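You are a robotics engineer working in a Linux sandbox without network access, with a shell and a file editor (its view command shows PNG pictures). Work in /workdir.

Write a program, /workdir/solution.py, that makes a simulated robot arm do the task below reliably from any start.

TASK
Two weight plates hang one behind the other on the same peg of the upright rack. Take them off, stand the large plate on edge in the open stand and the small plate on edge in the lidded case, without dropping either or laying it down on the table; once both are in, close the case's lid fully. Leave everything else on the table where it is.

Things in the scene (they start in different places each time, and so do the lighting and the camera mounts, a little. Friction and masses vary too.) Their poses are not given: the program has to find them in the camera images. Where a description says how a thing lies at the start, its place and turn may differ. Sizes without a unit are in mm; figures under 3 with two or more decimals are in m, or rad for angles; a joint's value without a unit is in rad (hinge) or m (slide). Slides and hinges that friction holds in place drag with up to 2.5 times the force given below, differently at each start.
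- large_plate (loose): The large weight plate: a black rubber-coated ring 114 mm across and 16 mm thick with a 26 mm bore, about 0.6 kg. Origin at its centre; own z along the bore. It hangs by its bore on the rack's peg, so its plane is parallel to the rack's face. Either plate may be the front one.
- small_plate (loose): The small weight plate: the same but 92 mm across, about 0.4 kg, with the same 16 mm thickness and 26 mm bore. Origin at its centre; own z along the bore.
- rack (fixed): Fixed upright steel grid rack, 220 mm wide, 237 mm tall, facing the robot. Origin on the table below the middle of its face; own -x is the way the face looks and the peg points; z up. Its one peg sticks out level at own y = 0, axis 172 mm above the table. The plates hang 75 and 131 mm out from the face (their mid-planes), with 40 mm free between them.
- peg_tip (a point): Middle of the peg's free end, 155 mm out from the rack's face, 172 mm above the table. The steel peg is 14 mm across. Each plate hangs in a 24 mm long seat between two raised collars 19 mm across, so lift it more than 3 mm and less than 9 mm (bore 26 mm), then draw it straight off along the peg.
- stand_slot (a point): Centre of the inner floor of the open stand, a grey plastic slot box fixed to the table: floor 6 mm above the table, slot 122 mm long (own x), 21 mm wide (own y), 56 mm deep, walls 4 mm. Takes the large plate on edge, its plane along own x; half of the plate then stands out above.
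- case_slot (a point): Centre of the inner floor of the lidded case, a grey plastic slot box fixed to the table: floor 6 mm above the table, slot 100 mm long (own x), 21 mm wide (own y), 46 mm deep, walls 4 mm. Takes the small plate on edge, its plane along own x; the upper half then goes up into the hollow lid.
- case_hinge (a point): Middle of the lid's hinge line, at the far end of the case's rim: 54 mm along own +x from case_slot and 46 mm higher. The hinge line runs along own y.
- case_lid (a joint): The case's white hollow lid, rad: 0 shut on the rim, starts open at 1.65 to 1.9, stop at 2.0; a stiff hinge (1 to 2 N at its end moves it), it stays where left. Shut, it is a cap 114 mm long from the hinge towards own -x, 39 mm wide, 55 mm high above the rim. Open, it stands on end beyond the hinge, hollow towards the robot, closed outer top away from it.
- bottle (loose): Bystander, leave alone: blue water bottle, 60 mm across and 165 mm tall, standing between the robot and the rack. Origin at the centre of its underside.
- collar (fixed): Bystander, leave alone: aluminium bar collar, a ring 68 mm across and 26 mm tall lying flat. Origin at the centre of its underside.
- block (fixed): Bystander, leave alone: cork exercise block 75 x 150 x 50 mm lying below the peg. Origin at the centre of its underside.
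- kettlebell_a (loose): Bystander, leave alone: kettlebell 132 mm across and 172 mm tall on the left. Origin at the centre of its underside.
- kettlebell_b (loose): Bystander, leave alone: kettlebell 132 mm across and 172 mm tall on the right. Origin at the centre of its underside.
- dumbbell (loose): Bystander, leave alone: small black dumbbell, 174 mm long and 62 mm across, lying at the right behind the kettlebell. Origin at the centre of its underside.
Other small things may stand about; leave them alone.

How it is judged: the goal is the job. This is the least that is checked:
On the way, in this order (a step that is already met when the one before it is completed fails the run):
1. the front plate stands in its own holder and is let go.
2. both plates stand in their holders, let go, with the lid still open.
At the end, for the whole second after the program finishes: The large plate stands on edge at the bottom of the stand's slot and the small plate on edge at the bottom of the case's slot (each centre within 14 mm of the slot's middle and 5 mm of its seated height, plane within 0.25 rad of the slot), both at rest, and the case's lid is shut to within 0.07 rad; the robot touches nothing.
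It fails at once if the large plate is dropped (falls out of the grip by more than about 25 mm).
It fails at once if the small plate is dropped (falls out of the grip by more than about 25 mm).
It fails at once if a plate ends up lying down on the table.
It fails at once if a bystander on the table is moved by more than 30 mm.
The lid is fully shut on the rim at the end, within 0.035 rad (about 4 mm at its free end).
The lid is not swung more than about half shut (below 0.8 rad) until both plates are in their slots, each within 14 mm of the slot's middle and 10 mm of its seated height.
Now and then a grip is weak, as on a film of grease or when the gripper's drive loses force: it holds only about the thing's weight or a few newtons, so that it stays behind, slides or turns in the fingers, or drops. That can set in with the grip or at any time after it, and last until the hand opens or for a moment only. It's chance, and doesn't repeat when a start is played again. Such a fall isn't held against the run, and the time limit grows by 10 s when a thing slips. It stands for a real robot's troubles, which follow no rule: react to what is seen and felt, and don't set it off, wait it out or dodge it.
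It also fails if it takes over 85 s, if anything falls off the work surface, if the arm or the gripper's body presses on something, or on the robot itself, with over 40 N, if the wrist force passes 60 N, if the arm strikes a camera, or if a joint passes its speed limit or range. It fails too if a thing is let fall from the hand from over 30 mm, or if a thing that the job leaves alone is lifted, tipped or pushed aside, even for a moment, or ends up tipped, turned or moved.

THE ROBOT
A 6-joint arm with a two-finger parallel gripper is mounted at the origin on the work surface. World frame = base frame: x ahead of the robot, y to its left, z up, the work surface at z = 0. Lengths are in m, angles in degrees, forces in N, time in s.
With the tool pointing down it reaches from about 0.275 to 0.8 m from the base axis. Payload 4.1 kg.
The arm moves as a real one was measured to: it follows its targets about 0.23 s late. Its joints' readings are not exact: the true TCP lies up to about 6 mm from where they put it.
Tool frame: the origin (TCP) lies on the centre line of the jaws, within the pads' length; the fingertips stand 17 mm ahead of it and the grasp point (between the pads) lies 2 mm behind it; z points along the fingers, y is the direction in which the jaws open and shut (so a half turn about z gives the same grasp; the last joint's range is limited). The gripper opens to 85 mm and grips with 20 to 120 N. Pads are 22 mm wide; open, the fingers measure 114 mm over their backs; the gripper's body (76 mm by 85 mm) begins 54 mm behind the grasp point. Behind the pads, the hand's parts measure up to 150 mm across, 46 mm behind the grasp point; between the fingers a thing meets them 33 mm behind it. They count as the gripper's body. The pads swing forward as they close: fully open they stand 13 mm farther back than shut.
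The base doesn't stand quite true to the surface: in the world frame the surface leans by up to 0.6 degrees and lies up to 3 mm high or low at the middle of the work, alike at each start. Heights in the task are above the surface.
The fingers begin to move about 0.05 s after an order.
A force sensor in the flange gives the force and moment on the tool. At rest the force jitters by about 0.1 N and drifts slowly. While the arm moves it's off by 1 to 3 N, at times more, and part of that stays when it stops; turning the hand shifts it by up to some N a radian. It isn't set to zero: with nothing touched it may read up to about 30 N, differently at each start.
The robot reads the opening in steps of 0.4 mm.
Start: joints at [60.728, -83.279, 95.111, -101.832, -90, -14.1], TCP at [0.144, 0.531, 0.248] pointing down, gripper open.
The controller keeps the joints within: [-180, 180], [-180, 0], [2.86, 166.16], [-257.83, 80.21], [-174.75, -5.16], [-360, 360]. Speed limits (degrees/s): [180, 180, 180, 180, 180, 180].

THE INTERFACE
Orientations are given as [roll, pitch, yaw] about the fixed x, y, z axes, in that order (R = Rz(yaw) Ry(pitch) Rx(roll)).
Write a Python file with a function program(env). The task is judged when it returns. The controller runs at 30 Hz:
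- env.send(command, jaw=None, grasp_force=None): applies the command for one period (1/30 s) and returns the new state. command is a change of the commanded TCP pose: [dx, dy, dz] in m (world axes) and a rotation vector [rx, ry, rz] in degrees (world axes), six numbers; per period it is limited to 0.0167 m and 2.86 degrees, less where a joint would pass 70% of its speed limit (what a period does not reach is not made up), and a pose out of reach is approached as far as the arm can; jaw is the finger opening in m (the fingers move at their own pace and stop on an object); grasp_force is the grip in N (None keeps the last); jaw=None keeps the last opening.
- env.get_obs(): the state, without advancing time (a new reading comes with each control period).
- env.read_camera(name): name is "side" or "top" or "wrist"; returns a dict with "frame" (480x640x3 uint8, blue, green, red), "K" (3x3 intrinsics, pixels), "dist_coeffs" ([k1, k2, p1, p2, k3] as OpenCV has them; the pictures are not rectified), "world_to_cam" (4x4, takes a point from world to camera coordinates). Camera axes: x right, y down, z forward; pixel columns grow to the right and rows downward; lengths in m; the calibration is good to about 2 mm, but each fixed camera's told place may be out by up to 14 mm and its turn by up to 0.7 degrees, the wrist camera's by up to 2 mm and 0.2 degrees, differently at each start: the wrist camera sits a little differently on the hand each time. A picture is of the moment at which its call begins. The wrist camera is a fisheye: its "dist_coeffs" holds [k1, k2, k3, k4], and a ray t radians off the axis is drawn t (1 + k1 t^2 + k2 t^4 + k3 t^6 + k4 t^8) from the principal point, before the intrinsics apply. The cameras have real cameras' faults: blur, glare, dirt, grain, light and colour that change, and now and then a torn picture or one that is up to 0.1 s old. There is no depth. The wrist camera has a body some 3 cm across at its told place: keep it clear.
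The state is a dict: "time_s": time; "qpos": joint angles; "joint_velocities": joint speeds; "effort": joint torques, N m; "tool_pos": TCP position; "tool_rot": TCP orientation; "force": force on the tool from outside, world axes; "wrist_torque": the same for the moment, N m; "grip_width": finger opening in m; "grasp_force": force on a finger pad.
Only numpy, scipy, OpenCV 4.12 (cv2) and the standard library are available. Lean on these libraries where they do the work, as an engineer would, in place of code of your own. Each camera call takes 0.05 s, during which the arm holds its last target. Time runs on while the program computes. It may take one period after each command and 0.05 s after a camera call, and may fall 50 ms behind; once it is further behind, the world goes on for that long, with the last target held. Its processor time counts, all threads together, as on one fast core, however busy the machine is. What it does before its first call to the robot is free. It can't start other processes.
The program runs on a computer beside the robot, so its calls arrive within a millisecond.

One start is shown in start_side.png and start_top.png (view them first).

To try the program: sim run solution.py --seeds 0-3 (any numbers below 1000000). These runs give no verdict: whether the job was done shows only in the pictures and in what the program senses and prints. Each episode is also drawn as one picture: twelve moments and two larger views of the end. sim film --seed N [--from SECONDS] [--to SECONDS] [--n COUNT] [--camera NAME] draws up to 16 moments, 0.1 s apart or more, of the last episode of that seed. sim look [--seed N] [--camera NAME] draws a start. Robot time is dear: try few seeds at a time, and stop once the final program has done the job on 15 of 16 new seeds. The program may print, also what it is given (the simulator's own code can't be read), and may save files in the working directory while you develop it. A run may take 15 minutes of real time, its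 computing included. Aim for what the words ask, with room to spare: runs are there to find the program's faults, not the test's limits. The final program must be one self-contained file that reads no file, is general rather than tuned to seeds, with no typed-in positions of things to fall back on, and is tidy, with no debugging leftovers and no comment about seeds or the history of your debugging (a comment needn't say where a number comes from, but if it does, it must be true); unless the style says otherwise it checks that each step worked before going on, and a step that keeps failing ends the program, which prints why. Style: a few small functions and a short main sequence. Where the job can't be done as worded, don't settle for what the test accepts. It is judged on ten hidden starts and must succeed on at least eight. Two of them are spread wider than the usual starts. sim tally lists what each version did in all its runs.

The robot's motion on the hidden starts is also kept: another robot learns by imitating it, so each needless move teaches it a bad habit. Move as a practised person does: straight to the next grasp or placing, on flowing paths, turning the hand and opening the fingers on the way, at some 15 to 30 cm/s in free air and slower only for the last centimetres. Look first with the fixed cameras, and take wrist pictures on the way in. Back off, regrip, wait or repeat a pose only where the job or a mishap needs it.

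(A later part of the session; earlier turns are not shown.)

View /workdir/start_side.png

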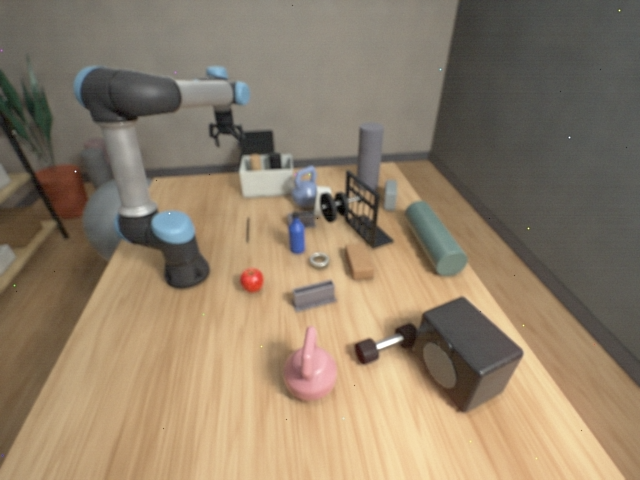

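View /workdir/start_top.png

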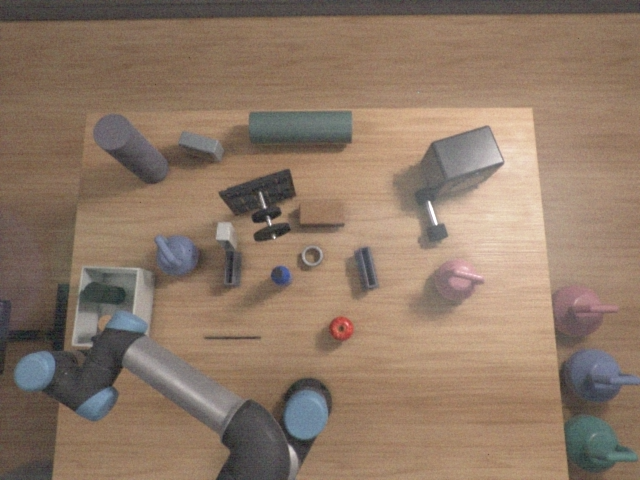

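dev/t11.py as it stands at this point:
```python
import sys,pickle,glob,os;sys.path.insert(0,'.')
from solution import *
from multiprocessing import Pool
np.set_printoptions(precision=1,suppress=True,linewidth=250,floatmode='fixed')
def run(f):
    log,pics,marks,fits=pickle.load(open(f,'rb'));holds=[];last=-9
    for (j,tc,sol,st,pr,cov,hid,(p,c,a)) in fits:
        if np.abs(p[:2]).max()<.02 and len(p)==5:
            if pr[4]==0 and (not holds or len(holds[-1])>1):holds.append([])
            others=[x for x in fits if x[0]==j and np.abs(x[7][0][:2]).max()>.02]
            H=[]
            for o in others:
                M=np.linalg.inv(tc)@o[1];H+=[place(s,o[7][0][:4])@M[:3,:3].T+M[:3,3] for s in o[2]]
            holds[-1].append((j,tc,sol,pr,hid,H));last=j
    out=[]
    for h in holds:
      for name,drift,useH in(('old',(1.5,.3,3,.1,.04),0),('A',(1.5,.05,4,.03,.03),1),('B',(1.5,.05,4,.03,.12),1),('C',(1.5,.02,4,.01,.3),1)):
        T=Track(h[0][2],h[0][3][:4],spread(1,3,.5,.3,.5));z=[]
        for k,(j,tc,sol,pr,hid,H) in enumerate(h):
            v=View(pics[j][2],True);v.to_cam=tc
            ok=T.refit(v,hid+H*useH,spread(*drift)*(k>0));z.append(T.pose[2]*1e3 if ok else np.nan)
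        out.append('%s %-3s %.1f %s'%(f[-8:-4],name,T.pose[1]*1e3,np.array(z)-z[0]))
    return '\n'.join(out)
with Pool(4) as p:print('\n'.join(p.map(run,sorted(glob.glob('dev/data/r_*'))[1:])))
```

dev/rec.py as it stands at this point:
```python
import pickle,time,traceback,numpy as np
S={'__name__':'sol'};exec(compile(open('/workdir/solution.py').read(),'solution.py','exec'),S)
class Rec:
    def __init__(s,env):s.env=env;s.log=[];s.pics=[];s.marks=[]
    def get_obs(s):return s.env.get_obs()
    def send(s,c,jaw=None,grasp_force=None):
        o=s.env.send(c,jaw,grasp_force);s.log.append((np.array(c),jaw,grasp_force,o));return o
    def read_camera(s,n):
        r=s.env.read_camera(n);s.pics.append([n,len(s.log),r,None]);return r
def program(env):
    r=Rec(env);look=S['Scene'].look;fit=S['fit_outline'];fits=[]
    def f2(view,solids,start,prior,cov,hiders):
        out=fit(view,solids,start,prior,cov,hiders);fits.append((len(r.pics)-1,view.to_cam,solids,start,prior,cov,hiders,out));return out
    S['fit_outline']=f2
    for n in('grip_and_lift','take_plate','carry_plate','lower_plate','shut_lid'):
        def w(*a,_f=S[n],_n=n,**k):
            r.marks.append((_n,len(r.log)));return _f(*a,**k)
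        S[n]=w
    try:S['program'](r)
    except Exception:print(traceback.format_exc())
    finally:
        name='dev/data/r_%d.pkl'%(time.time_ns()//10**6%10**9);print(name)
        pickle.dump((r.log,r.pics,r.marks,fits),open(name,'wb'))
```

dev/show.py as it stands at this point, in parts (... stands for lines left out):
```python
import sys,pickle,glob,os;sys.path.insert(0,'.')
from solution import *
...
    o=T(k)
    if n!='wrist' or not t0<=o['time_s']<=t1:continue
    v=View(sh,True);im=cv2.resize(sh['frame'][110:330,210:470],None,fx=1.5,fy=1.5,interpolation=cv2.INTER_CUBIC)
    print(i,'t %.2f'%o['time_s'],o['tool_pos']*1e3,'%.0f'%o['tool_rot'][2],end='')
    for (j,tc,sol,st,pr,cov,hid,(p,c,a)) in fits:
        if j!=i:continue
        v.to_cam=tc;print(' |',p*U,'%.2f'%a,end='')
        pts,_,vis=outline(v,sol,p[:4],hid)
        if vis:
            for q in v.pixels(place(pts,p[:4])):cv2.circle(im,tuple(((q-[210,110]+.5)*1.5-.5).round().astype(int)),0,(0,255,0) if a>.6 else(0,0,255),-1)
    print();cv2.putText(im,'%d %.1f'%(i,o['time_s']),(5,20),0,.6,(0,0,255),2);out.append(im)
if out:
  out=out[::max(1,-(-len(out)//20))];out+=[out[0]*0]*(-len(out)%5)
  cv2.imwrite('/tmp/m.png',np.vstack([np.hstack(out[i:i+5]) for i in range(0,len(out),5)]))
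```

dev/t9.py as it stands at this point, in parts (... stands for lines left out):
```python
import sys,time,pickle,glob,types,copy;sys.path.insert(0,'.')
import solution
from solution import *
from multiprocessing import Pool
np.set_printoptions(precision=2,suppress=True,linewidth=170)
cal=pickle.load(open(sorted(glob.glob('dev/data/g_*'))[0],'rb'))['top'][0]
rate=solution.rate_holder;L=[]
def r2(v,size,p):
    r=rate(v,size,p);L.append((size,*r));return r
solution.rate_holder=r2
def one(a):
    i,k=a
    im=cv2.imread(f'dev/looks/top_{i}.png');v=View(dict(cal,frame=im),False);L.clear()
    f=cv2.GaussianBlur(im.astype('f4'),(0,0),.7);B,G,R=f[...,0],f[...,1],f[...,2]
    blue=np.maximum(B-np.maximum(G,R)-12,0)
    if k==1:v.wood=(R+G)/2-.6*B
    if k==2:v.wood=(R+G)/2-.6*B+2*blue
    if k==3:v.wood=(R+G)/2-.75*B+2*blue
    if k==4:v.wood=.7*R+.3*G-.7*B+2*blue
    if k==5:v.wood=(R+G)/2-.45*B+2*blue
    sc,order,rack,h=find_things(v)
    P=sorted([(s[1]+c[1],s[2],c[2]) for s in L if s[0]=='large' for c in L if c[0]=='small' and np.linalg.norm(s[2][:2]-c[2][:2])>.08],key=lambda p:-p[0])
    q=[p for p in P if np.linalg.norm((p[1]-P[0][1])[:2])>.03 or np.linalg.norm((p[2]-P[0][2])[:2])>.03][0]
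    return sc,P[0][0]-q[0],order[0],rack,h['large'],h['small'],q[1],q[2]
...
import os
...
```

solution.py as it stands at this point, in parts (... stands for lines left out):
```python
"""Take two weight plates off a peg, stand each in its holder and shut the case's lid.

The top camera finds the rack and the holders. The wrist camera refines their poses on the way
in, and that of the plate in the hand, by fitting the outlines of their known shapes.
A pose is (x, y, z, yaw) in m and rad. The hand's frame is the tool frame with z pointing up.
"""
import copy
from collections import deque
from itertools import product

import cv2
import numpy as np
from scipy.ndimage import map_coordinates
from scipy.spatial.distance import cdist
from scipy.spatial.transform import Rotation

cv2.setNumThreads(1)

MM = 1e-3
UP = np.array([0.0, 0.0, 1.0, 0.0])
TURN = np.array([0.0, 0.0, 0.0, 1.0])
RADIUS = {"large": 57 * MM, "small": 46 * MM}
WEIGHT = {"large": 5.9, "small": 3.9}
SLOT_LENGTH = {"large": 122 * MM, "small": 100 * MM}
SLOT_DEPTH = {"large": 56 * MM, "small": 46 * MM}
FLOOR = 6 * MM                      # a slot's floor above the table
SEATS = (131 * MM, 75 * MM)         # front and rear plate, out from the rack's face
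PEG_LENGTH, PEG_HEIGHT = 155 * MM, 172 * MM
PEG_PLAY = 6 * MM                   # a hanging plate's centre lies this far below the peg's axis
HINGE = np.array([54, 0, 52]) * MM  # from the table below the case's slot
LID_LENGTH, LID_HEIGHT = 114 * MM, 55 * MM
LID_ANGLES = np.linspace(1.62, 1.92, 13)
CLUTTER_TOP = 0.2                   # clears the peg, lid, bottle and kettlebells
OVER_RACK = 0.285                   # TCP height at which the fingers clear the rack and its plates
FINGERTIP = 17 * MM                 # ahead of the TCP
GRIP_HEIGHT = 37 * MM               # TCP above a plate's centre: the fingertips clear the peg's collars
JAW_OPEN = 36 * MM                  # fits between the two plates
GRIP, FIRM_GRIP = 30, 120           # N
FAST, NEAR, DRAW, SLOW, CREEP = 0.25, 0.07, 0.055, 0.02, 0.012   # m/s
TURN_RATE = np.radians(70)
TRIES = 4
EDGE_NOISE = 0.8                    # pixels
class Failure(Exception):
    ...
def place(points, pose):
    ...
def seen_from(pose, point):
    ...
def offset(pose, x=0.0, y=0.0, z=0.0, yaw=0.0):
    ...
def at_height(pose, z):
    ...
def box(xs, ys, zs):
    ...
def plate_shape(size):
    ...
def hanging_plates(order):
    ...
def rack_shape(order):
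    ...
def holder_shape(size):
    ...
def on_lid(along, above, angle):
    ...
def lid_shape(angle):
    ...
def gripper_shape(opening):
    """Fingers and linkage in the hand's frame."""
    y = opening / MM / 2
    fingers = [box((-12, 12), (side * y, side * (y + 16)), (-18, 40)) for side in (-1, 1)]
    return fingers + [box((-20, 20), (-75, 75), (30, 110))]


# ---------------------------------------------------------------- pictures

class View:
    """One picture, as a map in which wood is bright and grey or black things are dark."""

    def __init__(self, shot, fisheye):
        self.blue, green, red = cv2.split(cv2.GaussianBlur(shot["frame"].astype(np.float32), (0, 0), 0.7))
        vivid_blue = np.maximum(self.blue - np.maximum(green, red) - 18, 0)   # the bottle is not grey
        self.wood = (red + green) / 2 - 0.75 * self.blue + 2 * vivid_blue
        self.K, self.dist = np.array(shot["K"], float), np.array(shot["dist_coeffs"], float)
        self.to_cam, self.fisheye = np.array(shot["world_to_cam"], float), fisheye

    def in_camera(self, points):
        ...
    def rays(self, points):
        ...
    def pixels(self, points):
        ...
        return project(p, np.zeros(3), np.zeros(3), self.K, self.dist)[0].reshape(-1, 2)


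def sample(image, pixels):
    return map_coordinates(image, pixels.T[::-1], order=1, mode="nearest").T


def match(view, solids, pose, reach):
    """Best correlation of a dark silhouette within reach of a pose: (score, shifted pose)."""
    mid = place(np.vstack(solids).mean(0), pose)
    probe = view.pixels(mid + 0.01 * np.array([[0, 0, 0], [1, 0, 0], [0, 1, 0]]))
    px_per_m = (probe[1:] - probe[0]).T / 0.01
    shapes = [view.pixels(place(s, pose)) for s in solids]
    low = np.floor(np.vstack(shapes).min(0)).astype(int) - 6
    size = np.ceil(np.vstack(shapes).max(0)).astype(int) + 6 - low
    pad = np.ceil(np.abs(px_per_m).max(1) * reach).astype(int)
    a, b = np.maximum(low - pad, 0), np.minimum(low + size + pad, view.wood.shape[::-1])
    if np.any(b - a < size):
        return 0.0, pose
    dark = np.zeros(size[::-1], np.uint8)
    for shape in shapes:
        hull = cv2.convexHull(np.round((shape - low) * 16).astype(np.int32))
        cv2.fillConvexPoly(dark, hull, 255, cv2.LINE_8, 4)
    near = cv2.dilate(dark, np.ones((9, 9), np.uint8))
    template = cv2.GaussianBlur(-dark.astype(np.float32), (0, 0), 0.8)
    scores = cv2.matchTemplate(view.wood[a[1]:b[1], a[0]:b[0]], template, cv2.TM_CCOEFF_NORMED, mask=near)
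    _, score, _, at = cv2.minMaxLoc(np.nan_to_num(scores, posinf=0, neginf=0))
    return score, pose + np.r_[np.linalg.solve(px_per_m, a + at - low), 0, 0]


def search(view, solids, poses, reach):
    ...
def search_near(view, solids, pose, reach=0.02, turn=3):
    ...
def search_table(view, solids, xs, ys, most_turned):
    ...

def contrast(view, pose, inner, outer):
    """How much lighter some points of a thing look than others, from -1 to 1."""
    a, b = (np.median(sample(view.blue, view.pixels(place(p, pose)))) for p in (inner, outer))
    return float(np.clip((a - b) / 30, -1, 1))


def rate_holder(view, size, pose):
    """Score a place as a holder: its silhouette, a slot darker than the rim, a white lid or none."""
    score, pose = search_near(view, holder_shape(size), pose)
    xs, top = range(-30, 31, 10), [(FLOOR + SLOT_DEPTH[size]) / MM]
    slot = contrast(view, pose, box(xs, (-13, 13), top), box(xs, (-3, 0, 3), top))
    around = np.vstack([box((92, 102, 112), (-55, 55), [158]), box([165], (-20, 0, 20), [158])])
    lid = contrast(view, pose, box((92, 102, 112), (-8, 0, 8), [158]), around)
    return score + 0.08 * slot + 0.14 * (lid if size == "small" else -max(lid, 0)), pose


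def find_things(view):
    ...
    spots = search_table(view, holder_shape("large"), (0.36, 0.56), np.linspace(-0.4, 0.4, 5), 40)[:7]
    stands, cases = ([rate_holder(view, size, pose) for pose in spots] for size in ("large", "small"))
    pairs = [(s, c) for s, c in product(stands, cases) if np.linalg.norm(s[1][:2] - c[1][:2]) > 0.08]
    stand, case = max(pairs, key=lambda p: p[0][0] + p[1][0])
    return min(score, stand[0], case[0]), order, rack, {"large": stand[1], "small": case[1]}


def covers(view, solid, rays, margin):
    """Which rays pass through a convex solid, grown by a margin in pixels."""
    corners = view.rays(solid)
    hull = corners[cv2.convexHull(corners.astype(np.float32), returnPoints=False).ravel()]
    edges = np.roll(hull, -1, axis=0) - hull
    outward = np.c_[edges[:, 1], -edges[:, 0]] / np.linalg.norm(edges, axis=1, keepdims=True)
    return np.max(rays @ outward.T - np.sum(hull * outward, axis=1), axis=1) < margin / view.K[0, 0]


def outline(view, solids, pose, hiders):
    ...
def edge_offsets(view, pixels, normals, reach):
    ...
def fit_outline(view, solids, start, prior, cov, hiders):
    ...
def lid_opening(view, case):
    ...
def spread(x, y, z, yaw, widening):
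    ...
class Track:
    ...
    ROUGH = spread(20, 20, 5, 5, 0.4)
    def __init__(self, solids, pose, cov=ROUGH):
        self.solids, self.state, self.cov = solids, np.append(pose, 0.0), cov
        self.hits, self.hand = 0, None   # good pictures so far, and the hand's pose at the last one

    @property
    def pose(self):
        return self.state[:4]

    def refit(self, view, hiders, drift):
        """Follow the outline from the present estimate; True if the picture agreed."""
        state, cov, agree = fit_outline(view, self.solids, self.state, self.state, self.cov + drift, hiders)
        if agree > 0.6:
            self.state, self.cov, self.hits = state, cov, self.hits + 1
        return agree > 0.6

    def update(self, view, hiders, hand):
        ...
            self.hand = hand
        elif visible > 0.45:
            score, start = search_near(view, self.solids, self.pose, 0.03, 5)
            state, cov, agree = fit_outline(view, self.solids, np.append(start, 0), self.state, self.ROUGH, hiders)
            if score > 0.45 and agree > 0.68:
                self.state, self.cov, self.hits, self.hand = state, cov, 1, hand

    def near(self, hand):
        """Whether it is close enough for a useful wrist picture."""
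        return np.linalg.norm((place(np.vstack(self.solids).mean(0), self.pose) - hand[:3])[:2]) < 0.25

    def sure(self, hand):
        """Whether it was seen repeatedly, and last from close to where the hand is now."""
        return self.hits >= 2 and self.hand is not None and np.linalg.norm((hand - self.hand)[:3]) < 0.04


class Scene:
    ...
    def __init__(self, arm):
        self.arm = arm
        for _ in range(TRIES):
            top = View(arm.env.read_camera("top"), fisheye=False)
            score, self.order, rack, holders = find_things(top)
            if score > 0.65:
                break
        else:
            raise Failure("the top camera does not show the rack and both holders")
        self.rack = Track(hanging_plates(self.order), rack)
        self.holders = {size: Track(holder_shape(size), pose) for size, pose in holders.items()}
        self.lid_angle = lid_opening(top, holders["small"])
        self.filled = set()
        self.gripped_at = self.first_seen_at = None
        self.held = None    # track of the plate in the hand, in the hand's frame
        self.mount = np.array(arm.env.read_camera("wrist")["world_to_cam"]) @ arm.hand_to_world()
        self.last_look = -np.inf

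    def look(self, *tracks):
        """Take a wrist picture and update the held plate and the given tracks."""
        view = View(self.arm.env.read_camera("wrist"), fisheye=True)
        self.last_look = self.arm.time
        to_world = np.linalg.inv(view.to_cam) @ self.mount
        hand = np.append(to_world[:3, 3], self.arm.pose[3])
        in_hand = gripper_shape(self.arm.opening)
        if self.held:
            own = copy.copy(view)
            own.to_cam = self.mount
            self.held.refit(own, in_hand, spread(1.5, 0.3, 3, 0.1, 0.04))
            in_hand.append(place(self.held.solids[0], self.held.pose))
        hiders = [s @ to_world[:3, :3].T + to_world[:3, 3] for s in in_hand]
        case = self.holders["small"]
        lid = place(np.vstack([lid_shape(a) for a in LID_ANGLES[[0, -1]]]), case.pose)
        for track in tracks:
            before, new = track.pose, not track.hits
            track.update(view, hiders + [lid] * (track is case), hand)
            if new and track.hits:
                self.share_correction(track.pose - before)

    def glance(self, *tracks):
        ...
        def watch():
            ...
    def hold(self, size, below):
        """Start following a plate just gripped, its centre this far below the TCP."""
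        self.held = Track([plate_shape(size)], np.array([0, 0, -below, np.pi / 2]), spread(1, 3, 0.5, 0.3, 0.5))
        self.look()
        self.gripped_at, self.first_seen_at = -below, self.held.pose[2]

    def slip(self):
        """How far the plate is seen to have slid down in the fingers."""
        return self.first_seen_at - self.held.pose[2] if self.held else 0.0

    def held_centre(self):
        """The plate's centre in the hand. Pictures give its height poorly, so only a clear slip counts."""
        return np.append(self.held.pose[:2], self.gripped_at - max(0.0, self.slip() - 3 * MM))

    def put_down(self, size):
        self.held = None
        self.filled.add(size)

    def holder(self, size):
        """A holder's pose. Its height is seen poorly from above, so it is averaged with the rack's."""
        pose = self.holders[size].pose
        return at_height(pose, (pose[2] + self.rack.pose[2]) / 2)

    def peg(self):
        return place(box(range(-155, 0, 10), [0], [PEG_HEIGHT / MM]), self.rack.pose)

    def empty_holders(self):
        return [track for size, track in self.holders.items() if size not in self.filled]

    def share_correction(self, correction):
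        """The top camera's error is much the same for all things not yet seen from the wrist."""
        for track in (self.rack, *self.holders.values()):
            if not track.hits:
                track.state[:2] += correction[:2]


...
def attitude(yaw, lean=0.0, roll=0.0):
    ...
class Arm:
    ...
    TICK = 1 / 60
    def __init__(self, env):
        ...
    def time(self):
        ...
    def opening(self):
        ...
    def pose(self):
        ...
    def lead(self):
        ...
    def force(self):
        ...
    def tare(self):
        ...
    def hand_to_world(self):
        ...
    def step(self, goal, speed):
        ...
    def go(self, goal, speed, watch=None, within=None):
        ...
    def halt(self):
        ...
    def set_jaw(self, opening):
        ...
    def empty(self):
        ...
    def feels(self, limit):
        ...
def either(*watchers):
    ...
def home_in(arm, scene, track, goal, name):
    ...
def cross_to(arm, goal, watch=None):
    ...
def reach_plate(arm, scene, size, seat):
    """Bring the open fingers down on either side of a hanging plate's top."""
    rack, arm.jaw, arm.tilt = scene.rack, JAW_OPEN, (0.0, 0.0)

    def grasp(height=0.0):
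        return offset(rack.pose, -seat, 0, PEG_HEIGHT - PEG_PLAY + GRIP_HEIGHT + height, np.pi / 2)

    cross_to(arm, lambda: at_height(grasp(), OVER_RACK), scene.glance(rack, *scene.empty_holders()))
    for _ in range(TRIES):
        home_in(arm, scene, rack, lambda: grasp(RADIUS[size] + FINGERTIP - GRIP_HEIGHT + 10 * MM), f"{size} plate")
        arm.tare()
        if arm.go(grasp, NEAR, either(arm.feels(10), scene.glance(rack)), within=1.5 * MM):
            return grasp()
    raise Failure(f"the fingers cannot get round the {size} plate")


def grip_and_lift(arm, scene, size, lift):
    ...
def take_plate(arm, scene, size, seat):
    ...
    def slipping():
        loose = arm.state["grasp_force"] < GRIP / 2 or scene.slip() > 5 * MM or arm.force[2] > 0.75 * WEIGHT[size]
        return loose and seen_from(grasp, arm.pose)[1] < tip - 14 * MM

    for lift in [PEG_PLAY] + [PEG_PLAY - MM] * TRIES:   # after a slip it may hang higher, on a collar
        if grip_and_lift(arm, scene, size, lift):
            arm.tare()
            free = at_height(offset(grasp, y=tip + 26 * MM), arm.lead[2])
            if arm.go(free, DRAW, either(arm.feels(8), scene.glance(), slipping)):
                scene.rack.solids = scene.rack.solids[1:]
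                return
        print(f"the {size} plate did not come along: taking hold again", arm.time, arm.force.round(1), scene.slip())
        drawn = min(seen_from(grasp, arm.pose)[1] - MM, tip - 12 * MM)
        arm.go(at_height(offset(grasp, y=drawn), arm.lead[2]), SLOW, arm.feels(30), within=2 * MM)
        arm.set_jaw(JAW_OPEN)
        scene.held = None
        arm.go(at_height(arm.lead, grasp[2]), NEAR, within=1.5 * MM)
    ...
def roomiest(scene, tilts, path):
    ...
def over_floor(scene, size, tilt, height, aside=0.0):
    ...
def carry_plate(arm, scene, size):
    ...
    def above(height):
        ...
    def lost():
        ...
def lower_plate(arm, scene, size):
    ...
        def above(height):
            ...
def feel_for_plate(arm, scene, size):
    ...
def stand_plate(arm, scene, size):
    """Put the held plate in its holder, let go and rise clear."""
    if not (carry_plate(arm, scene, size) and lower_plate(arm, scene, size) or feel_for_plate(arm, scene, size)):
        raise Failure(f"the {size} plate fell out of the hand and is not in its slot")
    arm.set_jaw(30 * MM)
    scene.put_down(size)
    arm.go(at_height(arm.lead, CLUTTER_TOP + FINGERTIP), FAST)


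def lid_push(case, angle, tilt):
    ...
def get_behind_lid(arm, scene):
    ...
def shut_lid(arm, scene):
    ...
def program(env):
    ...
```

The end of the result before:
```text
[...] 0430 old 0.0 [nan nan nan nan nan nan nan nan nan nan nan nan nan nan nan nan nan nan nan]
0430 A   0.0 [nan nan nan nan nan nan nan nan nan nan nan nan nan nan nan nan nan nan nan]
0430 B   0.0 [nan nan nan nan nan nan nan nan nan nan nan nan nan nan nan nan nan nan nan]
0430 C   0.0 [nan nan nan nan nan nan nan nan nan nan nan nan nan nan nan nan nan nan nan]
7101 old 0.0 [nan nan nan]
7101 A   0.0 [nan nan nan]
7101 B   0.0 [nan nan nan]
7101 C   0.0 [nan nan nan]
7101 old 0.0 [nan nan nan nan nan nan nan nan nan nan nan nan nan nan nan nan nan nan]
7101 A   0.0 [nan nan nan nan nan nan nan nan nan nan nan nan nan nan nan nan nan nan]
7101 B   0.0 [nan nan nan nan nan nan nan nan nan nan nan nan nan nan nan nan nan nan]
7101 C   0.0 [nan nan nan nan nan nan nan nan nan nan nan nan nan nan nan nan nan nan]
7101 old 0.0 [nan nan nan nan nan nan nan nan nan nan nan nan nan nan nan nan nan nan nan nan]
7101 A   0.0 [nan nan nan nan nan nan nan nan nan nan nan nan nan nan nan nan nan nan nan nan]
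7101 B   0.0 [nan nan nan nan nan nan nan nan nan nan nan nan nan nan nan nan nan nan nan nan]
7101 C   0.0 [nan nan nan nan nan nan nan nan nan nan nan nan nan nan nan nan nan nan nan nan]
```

```bash
cd /workdir; sed -i 's/hid+H\*useH/hid[:3]+H*useH/' dev/t11.py; sed -i 's/outline(v,sol,p\[:4\],hid)/outline(v,sol,p[:4],hid[:3] if abs(p[0])<.02 else hid)/' dev/show.py; python3 dev/t11.py
```

```text
3199 old -1.2 [ 0.0  0.7  1.0  1.2  1.4 -0.2 -0.5 -0.2 -0.1  0.4  0.5  2.0  3.2  nan  nan  nan  nan]
3199 A   -2.0 [ 0.0  0.6  1.1  0.7  1.2 -0.4 -0.8 -1.1 -1.2 -1.2 -2.7 -2.0  nan -2.4  nan  nan  nan]
3199 B   -2.0 [ 0.0  0.6  1.1  0.6  1.1 -0.4 -0.8 -1.2 -1.3 -1.4 -3.3 -3.2 -3.4 -3.5  nan  nan  nan]
3199 C   -2.1 [ 0.0  0.5  1.1  0.5  1.0 -0.5 -0.9 -1.4 -1.5 -1.4 -3.8 -4.2 -4.8 -5.2  nan  nan  nan]
3199 old -2.2 [ 0.0  0.9  1.6  1.1  2.4  1.6  0.9  0.2 -0.5 -1.6 -2.0 -3.0 -3.5 -2.6 -1.4  nan  nan  nan  nan]
3199 A   -2.1 [ 0.0  0.7  0.8 -0.0  1.2  2.1  2.2  2.2  2.2  1.5  1.4  0.6 -0.2 -0.4  nan  nan  nan  nan  nan]
3199 B   -2.0 [ 0.0  0.7  0.7 -0.2  1.0  2.0  2.3  2.4  2.5  2.1  2.0  1.4  0.9  0.7  nan  nan  nan  nan  nan]
3199 C   -2.0 [ 0.0  0.5  0.4 -0.4  0.7  2.1  2.4  2.7  2.8  2.4  2.3  1.6  1.1  0.6  nan  nan  nan  nan  nan]
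7982 old 0.0 [ 0.0  0.2  0.1 -0.5 -0.9 -1.1 -1.2 -0.7 -0.4  0.1  0.3  0.2  1.6  nan  nan  nan  nan]
7982 A   -0.0 [ 0.0  0.4  0.2 -0.3 -0.4 -0.5 -0.5  0.1  0.2  0.3  0.0 -0.1  nan  nan  nan  nan  nan]
7982 B   -0.1 [ 0.0  0.4  0.2 -0.3 -0.4 -0.5 -0.4  0.1  0.1  0.2 -0.1 -0.4  nan  nan  nan  nan  nan]
7982 C   -0.1 [ 0.0  0.4  0.3 -0.3 -0.4 -0.4 -0.3  0.2  0.2  0.3 -0.0 -0.3  nan  nan  nan  nan  nan]
7982 old -0.2 [ 0.0  0.3  0.3  0.2 -0.2 -0.2 -0.6 -0.4 -0.2 -0.2 -0.1 -0.1 -0.3  0.1  0.1  nan  nan  nan  nan  nan]
7982 A   -0.3 [ 0.0  0.4  0.2  0.1 -0.2 -0.1 -0.4 -0.3 -0.2 -0.1 -0.1 -0.1 -0.4 -0.3 -0.7 -0.2  nan  nan  nan  nan]
7982 B   -0.3 [ 0.0  0.4  0.2  0.1 -0.2 -0.1 -0.4 -0.3 -0.2 -0.3 -0.3 -0.3 -0.6 -0.7 -1.2 -0.7  nan  nan  nan  nan]
7982 C   -0.3 [ 0.0  0.3  0.2  0.1 -0.2 -0.1 -0.4 -0.3 -0.2 -0.3 -0.3 -0.2 -0.6 -0.8 -1.4 -0.8  nan  nan  nan  nan]
9466 old -0.8 [0.0 0.6 0.9 1.2 2.0 2.4 2.6 3.1 3.6 3.7 3.8 nan nan nan nan nan]
9466 A   -1.2 [ 0.0  0.4  0.4  0.3  0.9  0.5  0.5  0.7  0.5 -0.4  0.7  0.1 -0.5  nan  nan  nan]
9466 B   -1.3 [ 0.0  0.3  0.4  0.2  0.7  0.3  0.2  0.3 -0.2 -0.6 -0.1 -0.7 -1.3  nan  nan  nan]
9466 C   -1.3 [ 0.0  0.2  0.2 -0.0  0.4  0.2 -0.0 -0.1 -0.8 -1.0 -0.5 -0.7 -1.3  nan  nan  nan]
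9466 old -0.9 [0.0 0.6 1.1 1.0 1.0 0.6 0.6 0.5 0.5 0.4 0.1 0.3 0.7 1.0 1.1 1.9 2.6 nan nan nan]
9466 A   -1.1 [0.0 0.2 0.4 0.2 0.3 0.2 0.4 0.4 0.4 0.2 0.1 0.1 0.1 0.0 0.3 nan nan nan nan nan]
9466 B   -1.2 [ 0.0  0.2  0.3  0.1  0.2 -0.0  0.3  0.3  0.4  0.1  0.0 -0.0 -0.0 -0.2 -0.2  nan  nan  nan  nan  nan]
9466 C   -1.2 [ 0.0  0.1  0.2 -0.2  0.0 -0.1  0.2  0.3  0.3  0.1 -0.0 -0.1 -0.1 -0.4 -0.3  nan  nan  nan  nan  nan]
9896 old -1.0 [ 0.0  0.7  1.0  0.3 -0.1  0.0  0.5  0.9  1.1  1.4  1.7  1.9  1.8  1.4  nan  nan  nan  nan]
9896 A   -1.1 [ 0.0  0.6  0.8  0.7  0.5  0.6  1.0  1.0  0.4  0.1 -0.2 -0.3 -0.1  0.1  0.0  nan  nan  nan]
9896 B   -1.2 [ 0.0  0.6  0.7  0.7  0.6  0.6  1.0  0.9  0.2 -0.2 -0.6 -0.8 -0.8 -0.5 -0.6  nan  nan  nan]
9896 C   -1.2 [ 0.0  0.5  0.6  0.7  0.7  0.7  1.1  0.9  0.1 -0.4 -0.8 -1.1 -1.1 -0.5 -0.4  nan  nan  nan]
9896 old -1.3 [ 0.0  0.3  0.4  0.1 -0.3 -0.3 -0.2 -0.7 -1.0 -1.0 -1.0 -0.5  0.6  1.2  1.1  1.3  1.5  nan  nan  nan  nan]
9896 A   -1.5 [ 0.0  0.2  0.3  0.1 -0.2  0.0 -0.1  0.2  0.3 -0.0 -0.4 -0.2  0.1 -0.0 -0.5 -0.5  0.7  nan  nan  nan  nan]
9896 B   -1.6 [ 0.0  0.2  0.3  0.1 -0.2  0.0 -0.1  0.2  0.4  0.1 -0.3 -0.2  0.1 -0.2 -0.8 -1.0  0.0  nan  nan  nan  nan]
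9896 C   -1.6 [ 0.0  0.2  0.2  0.0 -0.2  0.0 -0.1  0.3  0.4  0.2 -0.2 -0.1  0.1 -0.2 -0.9 -1.1 -0.1  nan  nan  nan  nan]
0326 old -1.2 [0.0 0.5 0.9 0.9 1.0 1.2 1.6 1.9 2.0 1.9 2.0 nan nan nan nan nan]
0326 A   -1.5 [ 0.0  0.2  0.2 -0.1 -0.4 -0.3 -0.0  0.0  0.0  0.3  0.2  0.3  0.6  nan  nan  nan]
0326 B   -1.5 [ 0.0  0.2  0.1 -0.2 -0.5 -0.6 -0.4 -0.5 -0.6 -0.3 -0.4 -0.3  0.1  nan  nan  nan]
0326 C   -1.6 [ 0.0  0.0 -0.1 -0.4 -0.8 -0.8 -0.7 -0.9 -1.0 -0.6 -0.6 -0.4  0.2  nan  nan  nan]
0326 old -1.6 [ 0.0  0.3  0.5  0.4  0.1 -0.1  0.1  0.2  0.6  0.7  0.9  1.1  1.3  0.4 -0.3 -0.2  nan  nan  nan  nan]
0326 A   -1.5 [ 0.0 -0.0 -0.1 -0.2 -0.2 -0.3 -0.3 -0.4 -0.3 -0.3 -0.2 -0.1  0.3  0.4 -0.2  1.2  nan  nan  nan  nan]
0326 B   -1.6 [ 0.0 -0.1 -0.2 -0.3 -0.3 -0.3 -0.4 -0.5 -0.6 -0.7 -0.6 -0.6 -0.2  0.0 -0.5  0.9  nan  nan  nan  nan]
0326 C   -1.6 [ 0.0 -0.2 -0.3 -0.5 -0.4 -0.4 -0.5 -0.6 -0.7 -0.8 -0.8 -0.6 -0.3  0.2 -0.3  1.0  nan  nan  nan  nan]
3367 old -1.7 [0.0 0.5 0.7 0.6 1.3 1.7 1.8 2.1 1.9 1.5 1.5 2.3 nan nan nan nan]
3367 A   -2.0 [0.0 0.4 0.5 0.3 0.2 0.4 0.2 0.5 nan 0.3 0.8 nan nan nan nan nan]
3367 B   -2.0 [ 0.0  0.4  0.5  0.3 -0.0  0.1 -0.2 -0.0  nan -0.2  0.3  nan  nan  nan  nan  nan]
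3367 C   -2.0 [ 0.0  0.4  0.4  0.2 -0.4 -0.2 -0.4 -0.3  nan -0.3  0.1  nan  nan  nan  nan  nan]
3367 old -2.1 [0.0 0.5 0.8 0.6 0.6 0.6 0.8 0.7 0.5 1.1 1.5 1.6 1.4 1.2 0.7 nan nan nan nan nan]
3367 A   -2.2 [ 0.0  0.2  0.4  0.1  0.0  0.2  0.0  0.3  0.2  0.0  0.5  0.4 -0.0  0.2  0.0  nan  nan  nan  nan  nan]
3367 B   -2.3 [ 0.0  0.2  0.3  0.0 -0.0  0.1 -0.2  0.2  0.1 -0.2  0.3 -0.0 -0.5 -0.3 -0.5  nan  nan  nan  nan  nan]
3367 C   -2.3 [ 0.0  0.1  0.2 -0.1 -0.1 -0.0 -0.4  0.0 -0.0 -0.3  0.2 -0.2 -0.7 -0.4 -0.5  nan  nan  nan  nan  nan]
7803 old -0.7 [ 0.0 -0.3 -0.1 -0.8  nan  nan  nan -0.3  1.0  0.4  0.3  0.4  1.4  2.4  nan  nan  nan]
7803 A   -1.0 [ 0.0 -0.6 -0.5 -1.1  nan  nan  nan -1.0  1.2  0.7  0.6  0.4 -0.1  0.8  nan  nan  nan]
7803 B   -1.0 [ 0.0 -0.6 -0.4 -1.0  nan  nan  nan -1.0  1.2  0.7  0.6  0.4 -0.3  0.5  nan  nan  nan]
7803 C   -1.0 [ 0.0 -0.6 -0.4 -1.0  nan  nan  nan -0.9  1.3  0.8  0.7  0.2 -0.6 -0.1  nan  nan  nan]
7803 old -1.4 [ 0.0  0.5  0.8  0.8  0.3  0.4  1.2  1.3  1.0  0.8  0.8  0.5  0.2  0.3  0.3  0.2  0.2 -0.1  nan  nan  nan]
7803 A   -1.4 [ 0.0  0.4  0.5  0.5  0.4  0.3  0.8  1.0  1.4  1.2  0.9  0.7  0.5  0.6  0.2 -0.6 -0.7 -0.3  nan  nan  nan]
7803 B   -1.4 [ 0.0  0.4  0.5  0.4  0.3  0.3  0.7  0.9  1.3  1.2  1.0  0.8  0.7  0.8  0.4 -0.7 -0.8 -0.4  nan  nan  nan]
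7803 C   -1.4 [ 0.0  0.3  0.4  0.3  0.3  0.2  0.7  0.8  1.2  1.2  1.0  0.7  0.7  0.8  0.3 -0.9 -1.1 -0.5  nan  nan  nan]
0430 old -1.4 [0.0 0.7 1.1 1.2 1.4 1.5 1.9 1.8 1.4 1.5 1.4 1.3 1.1 1.0 0.7 nan nan nan]
0430 A   -1.4 [ 0.0  0.4  0.4  0.3  0.3  0.0  0.4  0.6  0.4 -0.0  0.2  0.2  0.3  0.2  0.2  nan  nan  nan]
0430 B   -1.4 [ 0.0  0.4  0.3  0.2  0.2 -0.2  0.2  0.4  0.3 -0.1  0.1  0.0  0.1  0.0  0.2  nan  nan  nan]
0430 C   -1.4 [ 0.0  0.3  0.1 -0.1 -0.1 -0.4 -0.1  0.2  0.2 -0.4 -0.2 -0.2 -0.1 -0.2  0.1  nan  nan  nan]
0430 old -1.2 [nan nan nan nan nan nan nan nan nan nan nan nan nan nan nan nan nan nan nan]
0430 A   -1.5 [nan nan nan nan nan nan nan nan nan nan nan nan nan nan nan nan nan nan nan]
0430 B   -1.6 [nan nan nan nan nan nan nan nan nan nan nan nan nan nan nan nan nan nan nan]
0430 C   -1.8 [nan nan nan nan nan nan nan nan nan nan nan nan nan nan nan nan nan nan nan]
7101 old -2.1 [ 0.0  0.4 -3.0]
7101 A   -1.9 [ 0.0  0.3 -2.2]
7101 B   -1.9 [ 0.0  0.2 -2.0]
7101 C   -1.9 [ 0.0  0.2 -1.5]
7101 old -2.5 [ 0.0 -0.5 -0.7 -1.0 -1.6 -2.2 -2.3 -2.4 -1.7 -1.2 -1.3 -1.4 -1.4 -1.7 -0.2  nan  nan  nan]
7101 A   -2.8 [ 0.0 -0.8 -0.9 -1.1 -1.2 -1.2 -0.9 -1.0 -1.3 -1.5 -1.6 -1.9 -2.0 -2.3  nan  nan  nan  nan]
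7101 B   -2.9 [ 0.0 -0.8 -0.9 -1.1 -1.1 -1.0 -0.6 -0.8 -1.4 -1.7 -1.8 -2.2 -2.3 -2.7  nan  nan  nan  nan]
7101 C   -2.8 [ 0.0 -0.8 -0.9 -1.1 -0.9 -0.6 -0.3 -0.5 -1.4 -1.8 -1.8 -2.1 -2.2 -2.5  nan  nan  nan  nan]
7101 old -2.9 [ 0.0  0.5  0.6  0.3  0.1 -1.3 -2.6 -3.3 -3.5 -4.0 -3.8 -4.2 -4.5 -4.5  nan  nan  nan  nan  nan  nan]
7101 A   -2.3 [ 0.0  0.3  0.3  0.2 -0.0  0.9  0.7  0.6  0.2 -0.2 -0.1 -0.3 -0.4 -0.4 -0.5  nan  nan  nan  nan  nan]
7101 B   -2.2 [ 0.0  0.3  0.3  0.2 -0.0  1.1  1.3  1.3  1.1  0.8  1.0  0.9  0.9  1.0  0.9  nan  nan  nan  nan  nan]
7101 C   -2.1 [ 0.0  0.2  0.2  0.2 -0.1  1.5  1.7  1.6  1.6  1.4  1.6  1.6  1.7  1.9  1.8  nan  nan  nan  nan  nan]
```

```bash
cd /workdir; (for s in $(seq 0 119); do p=$(sim look --seed $s --camera side | awk '{print $2}'); mv $p dev/looks/side_$s.png; done); cat > dev/t12.py <<'E'
import sys,pickle,glob,copy;sys.path.insert(0,'.')
from solution import *
np.set_printoptions(precision=2,suppress=True,linewidth=170)
cal=pickle.load(open(sorted(glob.glob('dev/data/g_*'))[0],'rb'))['side'][0]
T=pickle.load(open('dev/truth.pkl','rb'));D=[];out=[]
for i,t in enumerate(T):
    im=cv2.imread(f'dev/looks/side_{i}.png');v=View(dict(cal,frame=im),False)
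    s,r=match(v,rack_shape((t[2],'large' if t[2]=='small' else 'small')),t[3],.15);d=r-t[3]
    w=copy.copy(v);w.wood=-im.min(2).astype('f4')
    a=match(w,[lid_shape(1.78)],t[4]+d,.04);b=match(w,[lid_shape(1.78)],t[5]+d,.04)
    D.append(b[0]-a[0])
    if D[-1]<.2:
        print(i,round(s,2),round(a[0],2),round(b[0],2))
        for p,c in((a[1],(0,0,255)),(b[1],(255,0,0))):cv2.polylines(im,[cv2.convexHull(v.pixels(place(lid_shape(1.78),p)).round().astype('i4'))],True,c,1)
        out.append(im[130:380,200:500])
print(np.sort(D));out=(out+[out[0]*0]*18)[:18]
cv2.imwrite('/tmp/m.png',np.vstack([np.hstack(out[i:i+6]) for i in range(0,18,6)]))
E
python3 dev/t12.py
```

View /tmp/m.png

```text
11 0.64 0.86 0.46
12 0.58 0.43 0.51
40 0.6 0.49 0.67
46 0.75 0.37 0.51
68 0.46 0.36 0.45
119 0.64 0.41 0.55
[-0.4   0.08  0.1   0.13  0.14  0.19  0.22  0.22  0.25  0.25  0.28  0.32  0.33  0.33  0.33  0.34  0.34  0.35  0.35  0.37  0.37  0.37  0.38  0.38  0.38  0.38  0.38  0.39
  0.4   0.4   0.41  0.42  0.43  0.43  0.44  0.44  0.44  0.44  0.45  0.45  0.45  0.46  0.46  0.47  0.47  0.47  0.47  0.47  0.47  0.48  0.48  0.49  0.49  0.5   0.5   0.5
  0.5   0.51  0.51  0.51  0.51  0.52  0.52  0.52  0.53  0.53  0.53  0.53  0.53  0.53  0.53  0.54  0.54  0.55  0.55  0.55  0.56  0.57  0.57  0.57  0.57  0.57  0.58  0.59
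  0.59  0.6   0.6   0.6   0.6   0.61  0.61  0.61  0.62  0.62  0.62  0.63  0.63  0.64  0.64  0.64  0.64  0.64  0.65  0.65  0.66  0.66  0.69  0.69  0.7   0.7   0.7   0.72
  0.73  0.77  0.77  0.77  0.78  0.78  0.79  0.9 ]
```

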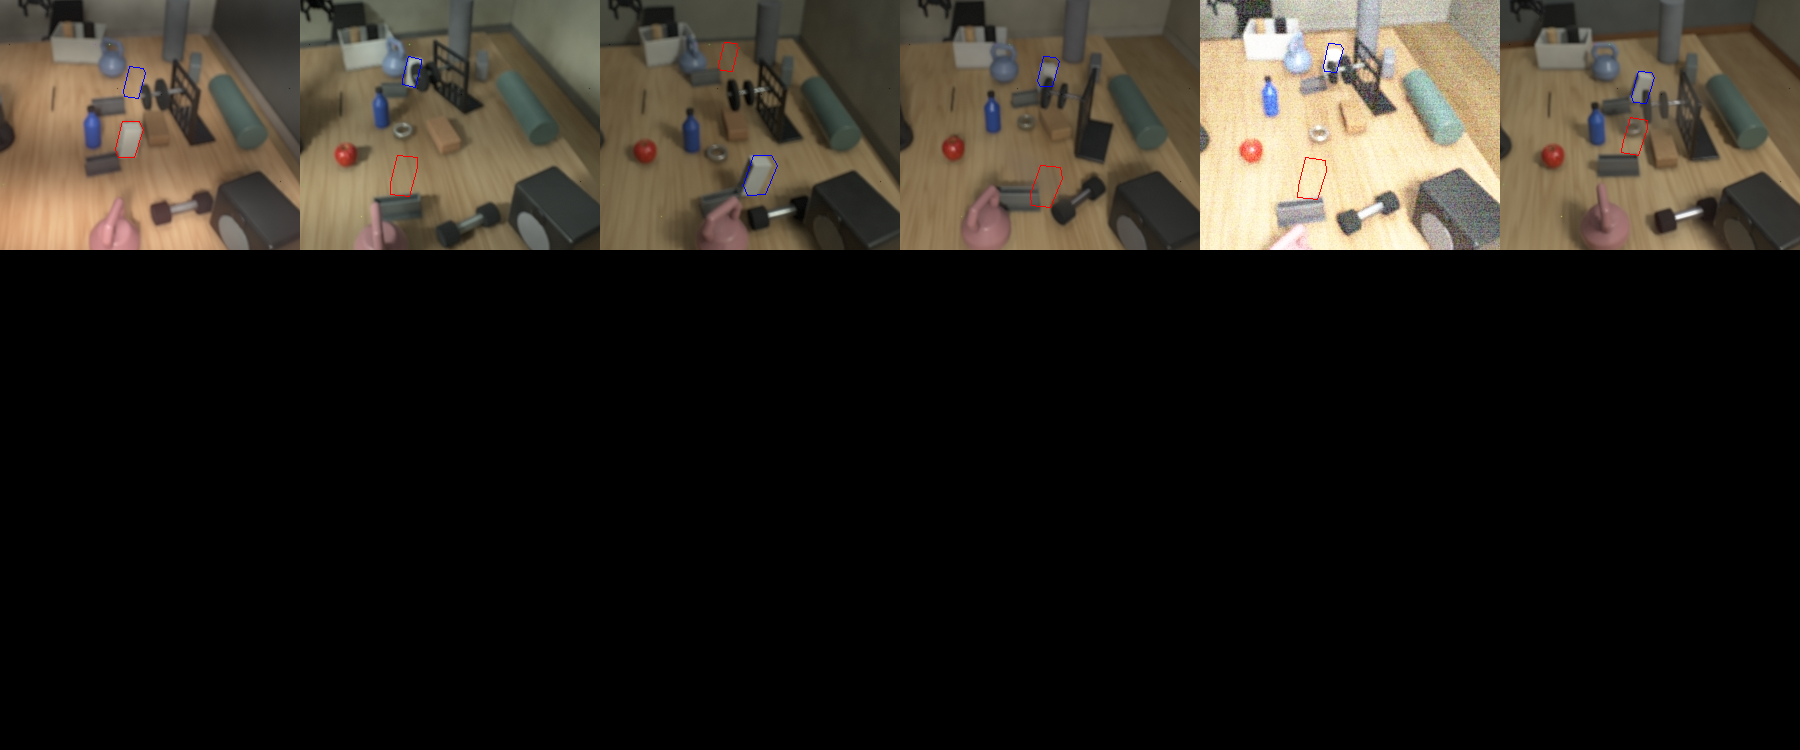

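```bash
cd /workdir; python3 - <<'E'
s=open('solution.py').read()
def rep(a,b,n=1):
    global s
    assert s.count(a)==n,(s.count(a),a)
    s=s.replace(a,b)
def between(a,b,new):
    global s
    i=s.index(a);j=s.index(b,i) if b else len(s);s=s[:i]+new+s[j:]
rep('''    """One picture, as a map in which wood is bright and grey or black things are dark."""''','''    """One picture as two maps: `wood`, in which grey and black things are dark, and `white`."""''')
between("        self.blue, green","        self.K,",'''        blue, green, red = cv2.split(cv2.GaussianBlur(shot["frame"].astype(np.float32), (0, 0), 0.7))
        vivid_blue = np.maximum(blue - np.maximum(green, red) - 18, 0)   # the bottle is not grey
        self.wood = (red + green) / 2 - 0.75 * blue + 2 * vivid_blue
        self.white = np.minimum(blue, np.minimum(green, red))
''')
s=s.replace("view.blue","view.white")
rep('''def match(view, solids, pose, reach):
    """Best correlation of a dark silhouette within reach of a pose: (score, shifted pose)."""
''','''def match(view, solids, pose, reach, white=False):
    """Best correlation of a dark, or white, silhouette within reach of a pose: (score, shifted pose)."""
''')
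rep('''    dark = np.zeros(size''','''    inside = np.zeros(size''')
rep("fillConvexPoly(dark","fillConvexPoly(inside");rep("dilate(dark","dilate(inside")
rep('''    template = cv2.GaussianBlur(-dark.astype(np.float32), (0, 0), 0.8)
    scores = cv2.matchTemplate(view.wood[a[1]''','''    image, sign = (view.white, 1) if white else (view.wood, -1)
    template = cv2.GaussianBlur(sign * inside.astype(np.float32), (0, 0), 0.8)
    scores = cv2.matchTemplate(image[a[1]''')
between("def rate_holder","def covers",'''def rate_holder(top, side, size, pose):
    """Score a place as a holder: its silhouette, a slot darker than the rim, a white lid or none."""
    score, pose = search_near(top, holder_shape(size), pose)
    xs, rim = range(-30, 31, 10), [(FLOOR + SLOT_DEPTH[size]) / MM]
    slot = contrast(top, pose, box(xs, (-13, 13), rim), box(xs, (-3, 0, 3), rim))
    around = np.vstack([box((92, 102, 112), (-55, 55), [158]), box([165], (-20, 0, 20), [158])])
    lid = 0.1 * contrast(top, pose, box((92, 102, 112), (-8, 0, 8), [158]), around)
    lid += 0.3 * (match(side, [lid_shape(1.78)], pose, 0.04, white=True)[0] - 0.5)
    return score + 0.08 * slot - 0.1 * pose[3] ** 2 + (lid if size == "small" else -max(lid, 0)), pose


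def find_things(top, side):
    """Worst score, plate order, rack pose and holder poses, searched for within the arm's reach."""
    orders = [("large", "small"), ("small", "large")]
    rough = search_table(top, rack_shape(orders[0]), (0.6, 0.8), (-0.2, 0.0, 0.2), 60)[0]
    (score, rack), order = max(((search_near(top, rack_shape(o), rough), o) for o in orders),
                               key=lambda m: m[0][0])
    spots = search_table(top, holder_shape("large"), (0.36, 0.56), np.linspace(-0.4, 0.4, 5), 40)[:7]
    stands, cases = ([rate_holder(top, side, size, pose) for pose in spots] for size in ("large", "small"))
    pairs = [(s, c) for s, c in product(stands, cases) if np.linalg.norm(s[1][:2] - c[1][:2]) > 0.1]
    stand, case = max(pairs, key=lambda p: p[0][0] + p[1][0])
    return min(score, stand[0], case[0]), order, rack, {"large": stand[1], "small": case[1]}


''')
rep('''            top = View(arm.env.read_camera("top"), fisheye=False)
            score, self.order, rack, holders = find_things(top)
            if score > 0.65:''','''            top, side = (View(arm.env.read_camera(name), fisheye=False) for name in ("top", "side"))
            score, self.order, rack, holders = find_things(top, side)
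            if score > 0.6:''')
rep("the top camera does not show","the fixed cameras do not show")
rep("The top camera finds the rack and the holders. The wrist camera refines their poses on the way\nin,","The fixed cameras find the rack and the holders. The wrist camera refines their poses on the way\nin,")
between("    def refit(self","    def near(self",'''    def refit(self, view, hiders, drift, gate=np.inf):
        """Follow the outline from the present estimate; True if the picture agreed.

        A picture that makes the thing jump by more than `gate` standard deviations is taken to be torn.
        """
        state, cov, agree = fit_outline(view, self.solids, self.state, self.state, self.cov + drift, hiders)
        good = agree > 0.55 and mahalanobis(state, self.state, np.linalg.inv(self.cov + drift)) < gate
        if good:
            self.state, self.cov = state, cov
        return good

    def update(self, view, hiders, hand):
        """Refit, or search if lost. Older pictures count less the more the hand has moved since."""
        visible = outline(view, self.solids, self.pose, hiders)[2]
        if visible < 0.3:
            return
        if self.hits:
            moved = hand - self.hand
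            shift = 0.4 + 10 * np.linalg.norm(moved[:3]) + 4 * abs(moved[3])
            if self.refit(view, hiders, spread(shift, shift, shift / 2, shift / 8, 0.25), gate=4.5):
                self.hits, self.misses, self.hand = self.hits + 1, 0, hand
                return
            self.misses += 1
        if visible > 0.45 and (self.hits < 3 or self.misses > 2):
            score, start = search_near(view, self.solids, self.pose, 0.03, 5)
            doubt = self.ROUGH if self.hits < 3 else self.cov + spread(10, 10, 1.5, 1, 0.4)
            state, cov, agree = fit_outline(view, self.solids, np.append(start, 0), self.state, doubt, hiders)
            if score > 0.45 and agree > 0.65:
                self.state, self.cov, self.hits, self.misses, self.hand = state, cov, 1, 0, hand

''')
rep("        self.hits, self.hand = 0, None   # good pictures so far, and the hand's pose at the last one\n","        self.hits = self.misses = 0   # pictures that agreed, and those since that did not\n        self.hand = None              # the hand's pose at the last one that agreed\n")
rep("return self.hits >= 2 and self.hand is not None and np","return self.hits >= 2 and np")
rep("import cdist","import cdist, mahalanobis")
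between("        in_hand = gripper_shape","        case = self.holders",'''        in_hand = gripper_shape(self.arm.opening)
        if self.held:
            from_hand = copy.copy(view)
            from_hand.to_cam = self.mount
            dark = [(place(solid, track.pose) - to_world[:3, 3]) @ to_world[:3, :3]
                    for track in self.holders.values() if track.near(hand) for solid in track.solids]
            self.held.refit(from_hand, in_hand + dark, spread(1.5, 0.08, 4, 0.03, 0.03) * (self.first_seen_at is not None))
            in_hand = in_hand + [place(self.held.solids[0], self.held.pose)]
        hiders = [solid @ to_world[:3, :3].T + to_world[:3, 3] for solid in in_hand]
''')
rep('''        self.look()
        self.gripped_at,''','''        self.first_seen_at = None
        self.look()
        self.gripped_at,''')
rep('''    cross_to(arm, lambda: at_height(grasp(), OVER_RACK), scene.glance(rack, *scene.empty_holders()))
''','''    unseen = [track for track in (rack, *scene.holders.values()) if not track.hits]
    cross_to(arm, lambda: at_height(grasp(), OVER_RACK), scene.glance(*unseen))
''')
between("    def empty_holders","    def share_correction","")
between("    def put_down","    def holder(self","")
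rep("        self.filled = set()\n","")
rep("    scene.put_down(size)\n","    scene.held = None\n")
rep("scene.slip() > 5 * MM or arm.force[2] > 0.75","scene.slip() > 3.5 * MM or arm.force[2] > 0.75")
rep("drawn = min(seen_from(grasp, arm.pose)[1] - MM, tip - 12 * MM)","drawn = np.clip(seen_from(grasp, arm.pose)[1] - 3 * MM, 0, tip - 20 * MM)")
open('solution.py','w').write(s)
s=open('dev/t9.py').read()
rep("def r2(v,size,p):\n    r=rate(v,size,p)","def r2(v,w,size,p):\n    r=rate(v,w,size,p)")
rep("    sc,order,rack,h=find_things(v)","""    w=View(dict(cals,frame=cv2.imread(f'dev/looks/side_{i}.png')),False);t=T[i]
    s,r=match(w,rack_shape((t[2],'large' if t[2]=='small' else 'small')),t[3],.15);M=np.eye(4);M[:3,3]=(r-t[3])[:3];w.to_cam=w.to_cam@M
    sc,order,rack,h=find_things(v,w)""")
rep("rate=solution","T=pickle.load(open('dev/truth.pkl','rb'));cals=pickle.load(open(sorted(glob.glob('dev/data/g_*'))[0],'rb'))['side'][0]\nrate=solution")
open('dev/t9.py','w').write(s)
E
python3 dev/t9.py; sim run dev/rec.py --seeds 11; sim run dev/rec.py --seeds 5-8
```

```text
0 score [0.69 0.73 0.73 0.75 0.77 0.77] margin [0.12 0.16 0.17 0.19 0.19 0.19 0.19 0.19]
[11]
seed 11: ran (34.05 s, 0.73 s of it while the program computed)
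  peaks (forces smoothed over 0.04 s; joint_speed as a share of its limit): {'wrist_N': 24.15, 'joint_speed': 0.52}
  printed:
    lift small [ 0.3  0.3 -5. ] -0.5 30
    tilt [0. 0.] [0.164 0.131 0.178]
    insert small 0.0 -0.7 [-2.8  2.8 20.2] [ -0.7  -1.8 -36.5] 4.0 6.0
    lift large [-0.6 -0.5 -7.3] -0.1 30
    tilt [0. 0.] [ 0.087 -0.155  0.175]
    insert large 0.0 -1.2 [-5.6 -1.  19.5] [ -0.9  -2.1 -36.6] 0.4 6.0
    lid 1.92 [0. 0.]
    shut 0.2 [-8.3  4.3 19.2]
    done: both plates stand in their holders and the lid is shut
    dev/data/r_226964445.pkl
seed 11 drawn, picture: /workdir/pics/film_15_11.png
1 run
seed 5: ran (37.93 s, 0.75 s of it while the program computed)
  peaks (forces smoothed over 0.04 s; joint_speed as a share of its limit): {'wrist_N': 29.45, 'joint_speed': 0.49}
  printed:
    lift small [-0.   1.  -3.9] -0.4 30
    tilt [0. 0.] [ 0.132 -0.278  0.181]
    insert small 0.0 1.2 [-3.2 -1.1 13.4] [ -1.1  -1.5 -36.5] -0.8 7.9
    lift large [ 0.9  0.2 -4.5] 2.1 29
    the large plate did not come along: taking hold again 18.3333 [ 23.3 -13.7   1.8] 0.0037601176171279116
    lift large [ 0.2 -0.1 -5.8] 0.0 30
    tilt [0. 0.] [0.154 0.192 0.179]
    insert large 0.0 -2.0 [-4.2  3.9 17.4] [ -0.1  -3.6 -42.4] 6.8 7.4
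    lid 1.7200000000000002 [0. 0.]
    shut 0.9 [-11.8  -0.8  17.2]
    done: both plates stand in their holders and the lid is shut
    dev/data/r_227031816.pkl
seed 6: ran (34.93 s, 0.77 s of it while the program computed)
  peaks (forces smoothed over 0.04 s; joint_speed as a share of its limit): {'wrist_N': 23.04, 'joint_speed': 0.55}
  printed:
    lift small [-0.4 -0.  -5.3] -0.3 30
    tilt [0. 0.] [0.21  0.202 0.18 ]
    insert small 0.0 0.1 [-1.7  2.5 17.6] [ -0.7  -1.7 -38.1] 6.1 8.4
    lift large [-0.2  0.3 -7.4] -0.5 30
    tilt [0. 0.] [-0.005 -0.281  0.175]
    insert large 0.0 -0.6 [-3.1 -0.9 14.3] [ -0.7  -2.2 -36.6] 1.9 8.2
    lid 1.92 [0. 0.]
    shut -0.9 [-7.7  5.5 18.7]
    done: both plates stand in their holders and the lid is shut
    dev/data/r_227024977.pkl
seed 7: ran (33.81 s, 0.81 s of it while the program computed)
  peaks (forces smoothed over 0.04 s; joint_speed as a share of its limit): {'wrist_N': 20.31, 'joint_speed': 0.51}
  printed:
    lift large [-0.1  0.4 -6.5] -0.3 30
    tilt [0. 0.] [0.023 0.296 0.18 ]
    insert large 0.0 2.3 [-3.7  1.8 16.4] [ -1.2  -0.7 -38.1] 4.5 7.8
    lift small [-0.1 -0.1 -4.9] -0.4 30
    tilt [0. 0.] [ 0.076 -0.18   0.177]
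    insert small 0.0 -0.8 [-3.7 -0.7 15.8] [ -1.3  -0.6 -36.8] 2.1 8.2
    lid 1.895 [0. 0.]
    shut -1.4 [-9.2 -2.7 16.2]
    done: both plates stand in their holders and the lid is shut
    dev/data/r_227023038.pkl
seed 8: ran (33.37 s, 0.88 s of it while the program computed)
  peaks (forces smoothed over 0.04 s; joint_speed as a share of its limit): {'wrist_N': 20.78, 'joint_speed': 0.53}
  printed:
    lift small [ 0.5  0.4 -3.8] -1.7 30
    tilt [0. 0.] [0.005 0.242 0.179]
    insert small 0.0 6.4 [-2.9  3.6 19. ] [ -0.2  -1.1 -39.5] -0.9 7.4
    lift large [-0.6 -0.1 -5.5] -0.0 29
    tilt [0. 0.] [ 0.16  -0.178  0.179]
    insert large 0.0 -1.1 [-5.3 -1.1 20.6] [ -0.9  -0.6 -36.4] 1.6 8.2
    lid 1.92 [0. 0.]
    shut 3.2 [-7.6  5.1 16.2]
    done: both plates stand in their holders and the lid is shut
    dev/data/r_227022427.pkl
seed 5 drawn, picture: /workdir/pics/film_19_5.png
seed 6 drawn, picture: /workdir/pics/film_19_6.png
seed 7 drawn, picture: /workdir/pics/film_19_7.png
seed 8 drawn, picture: /workdir/pics/film_19_8.png
4 run
```

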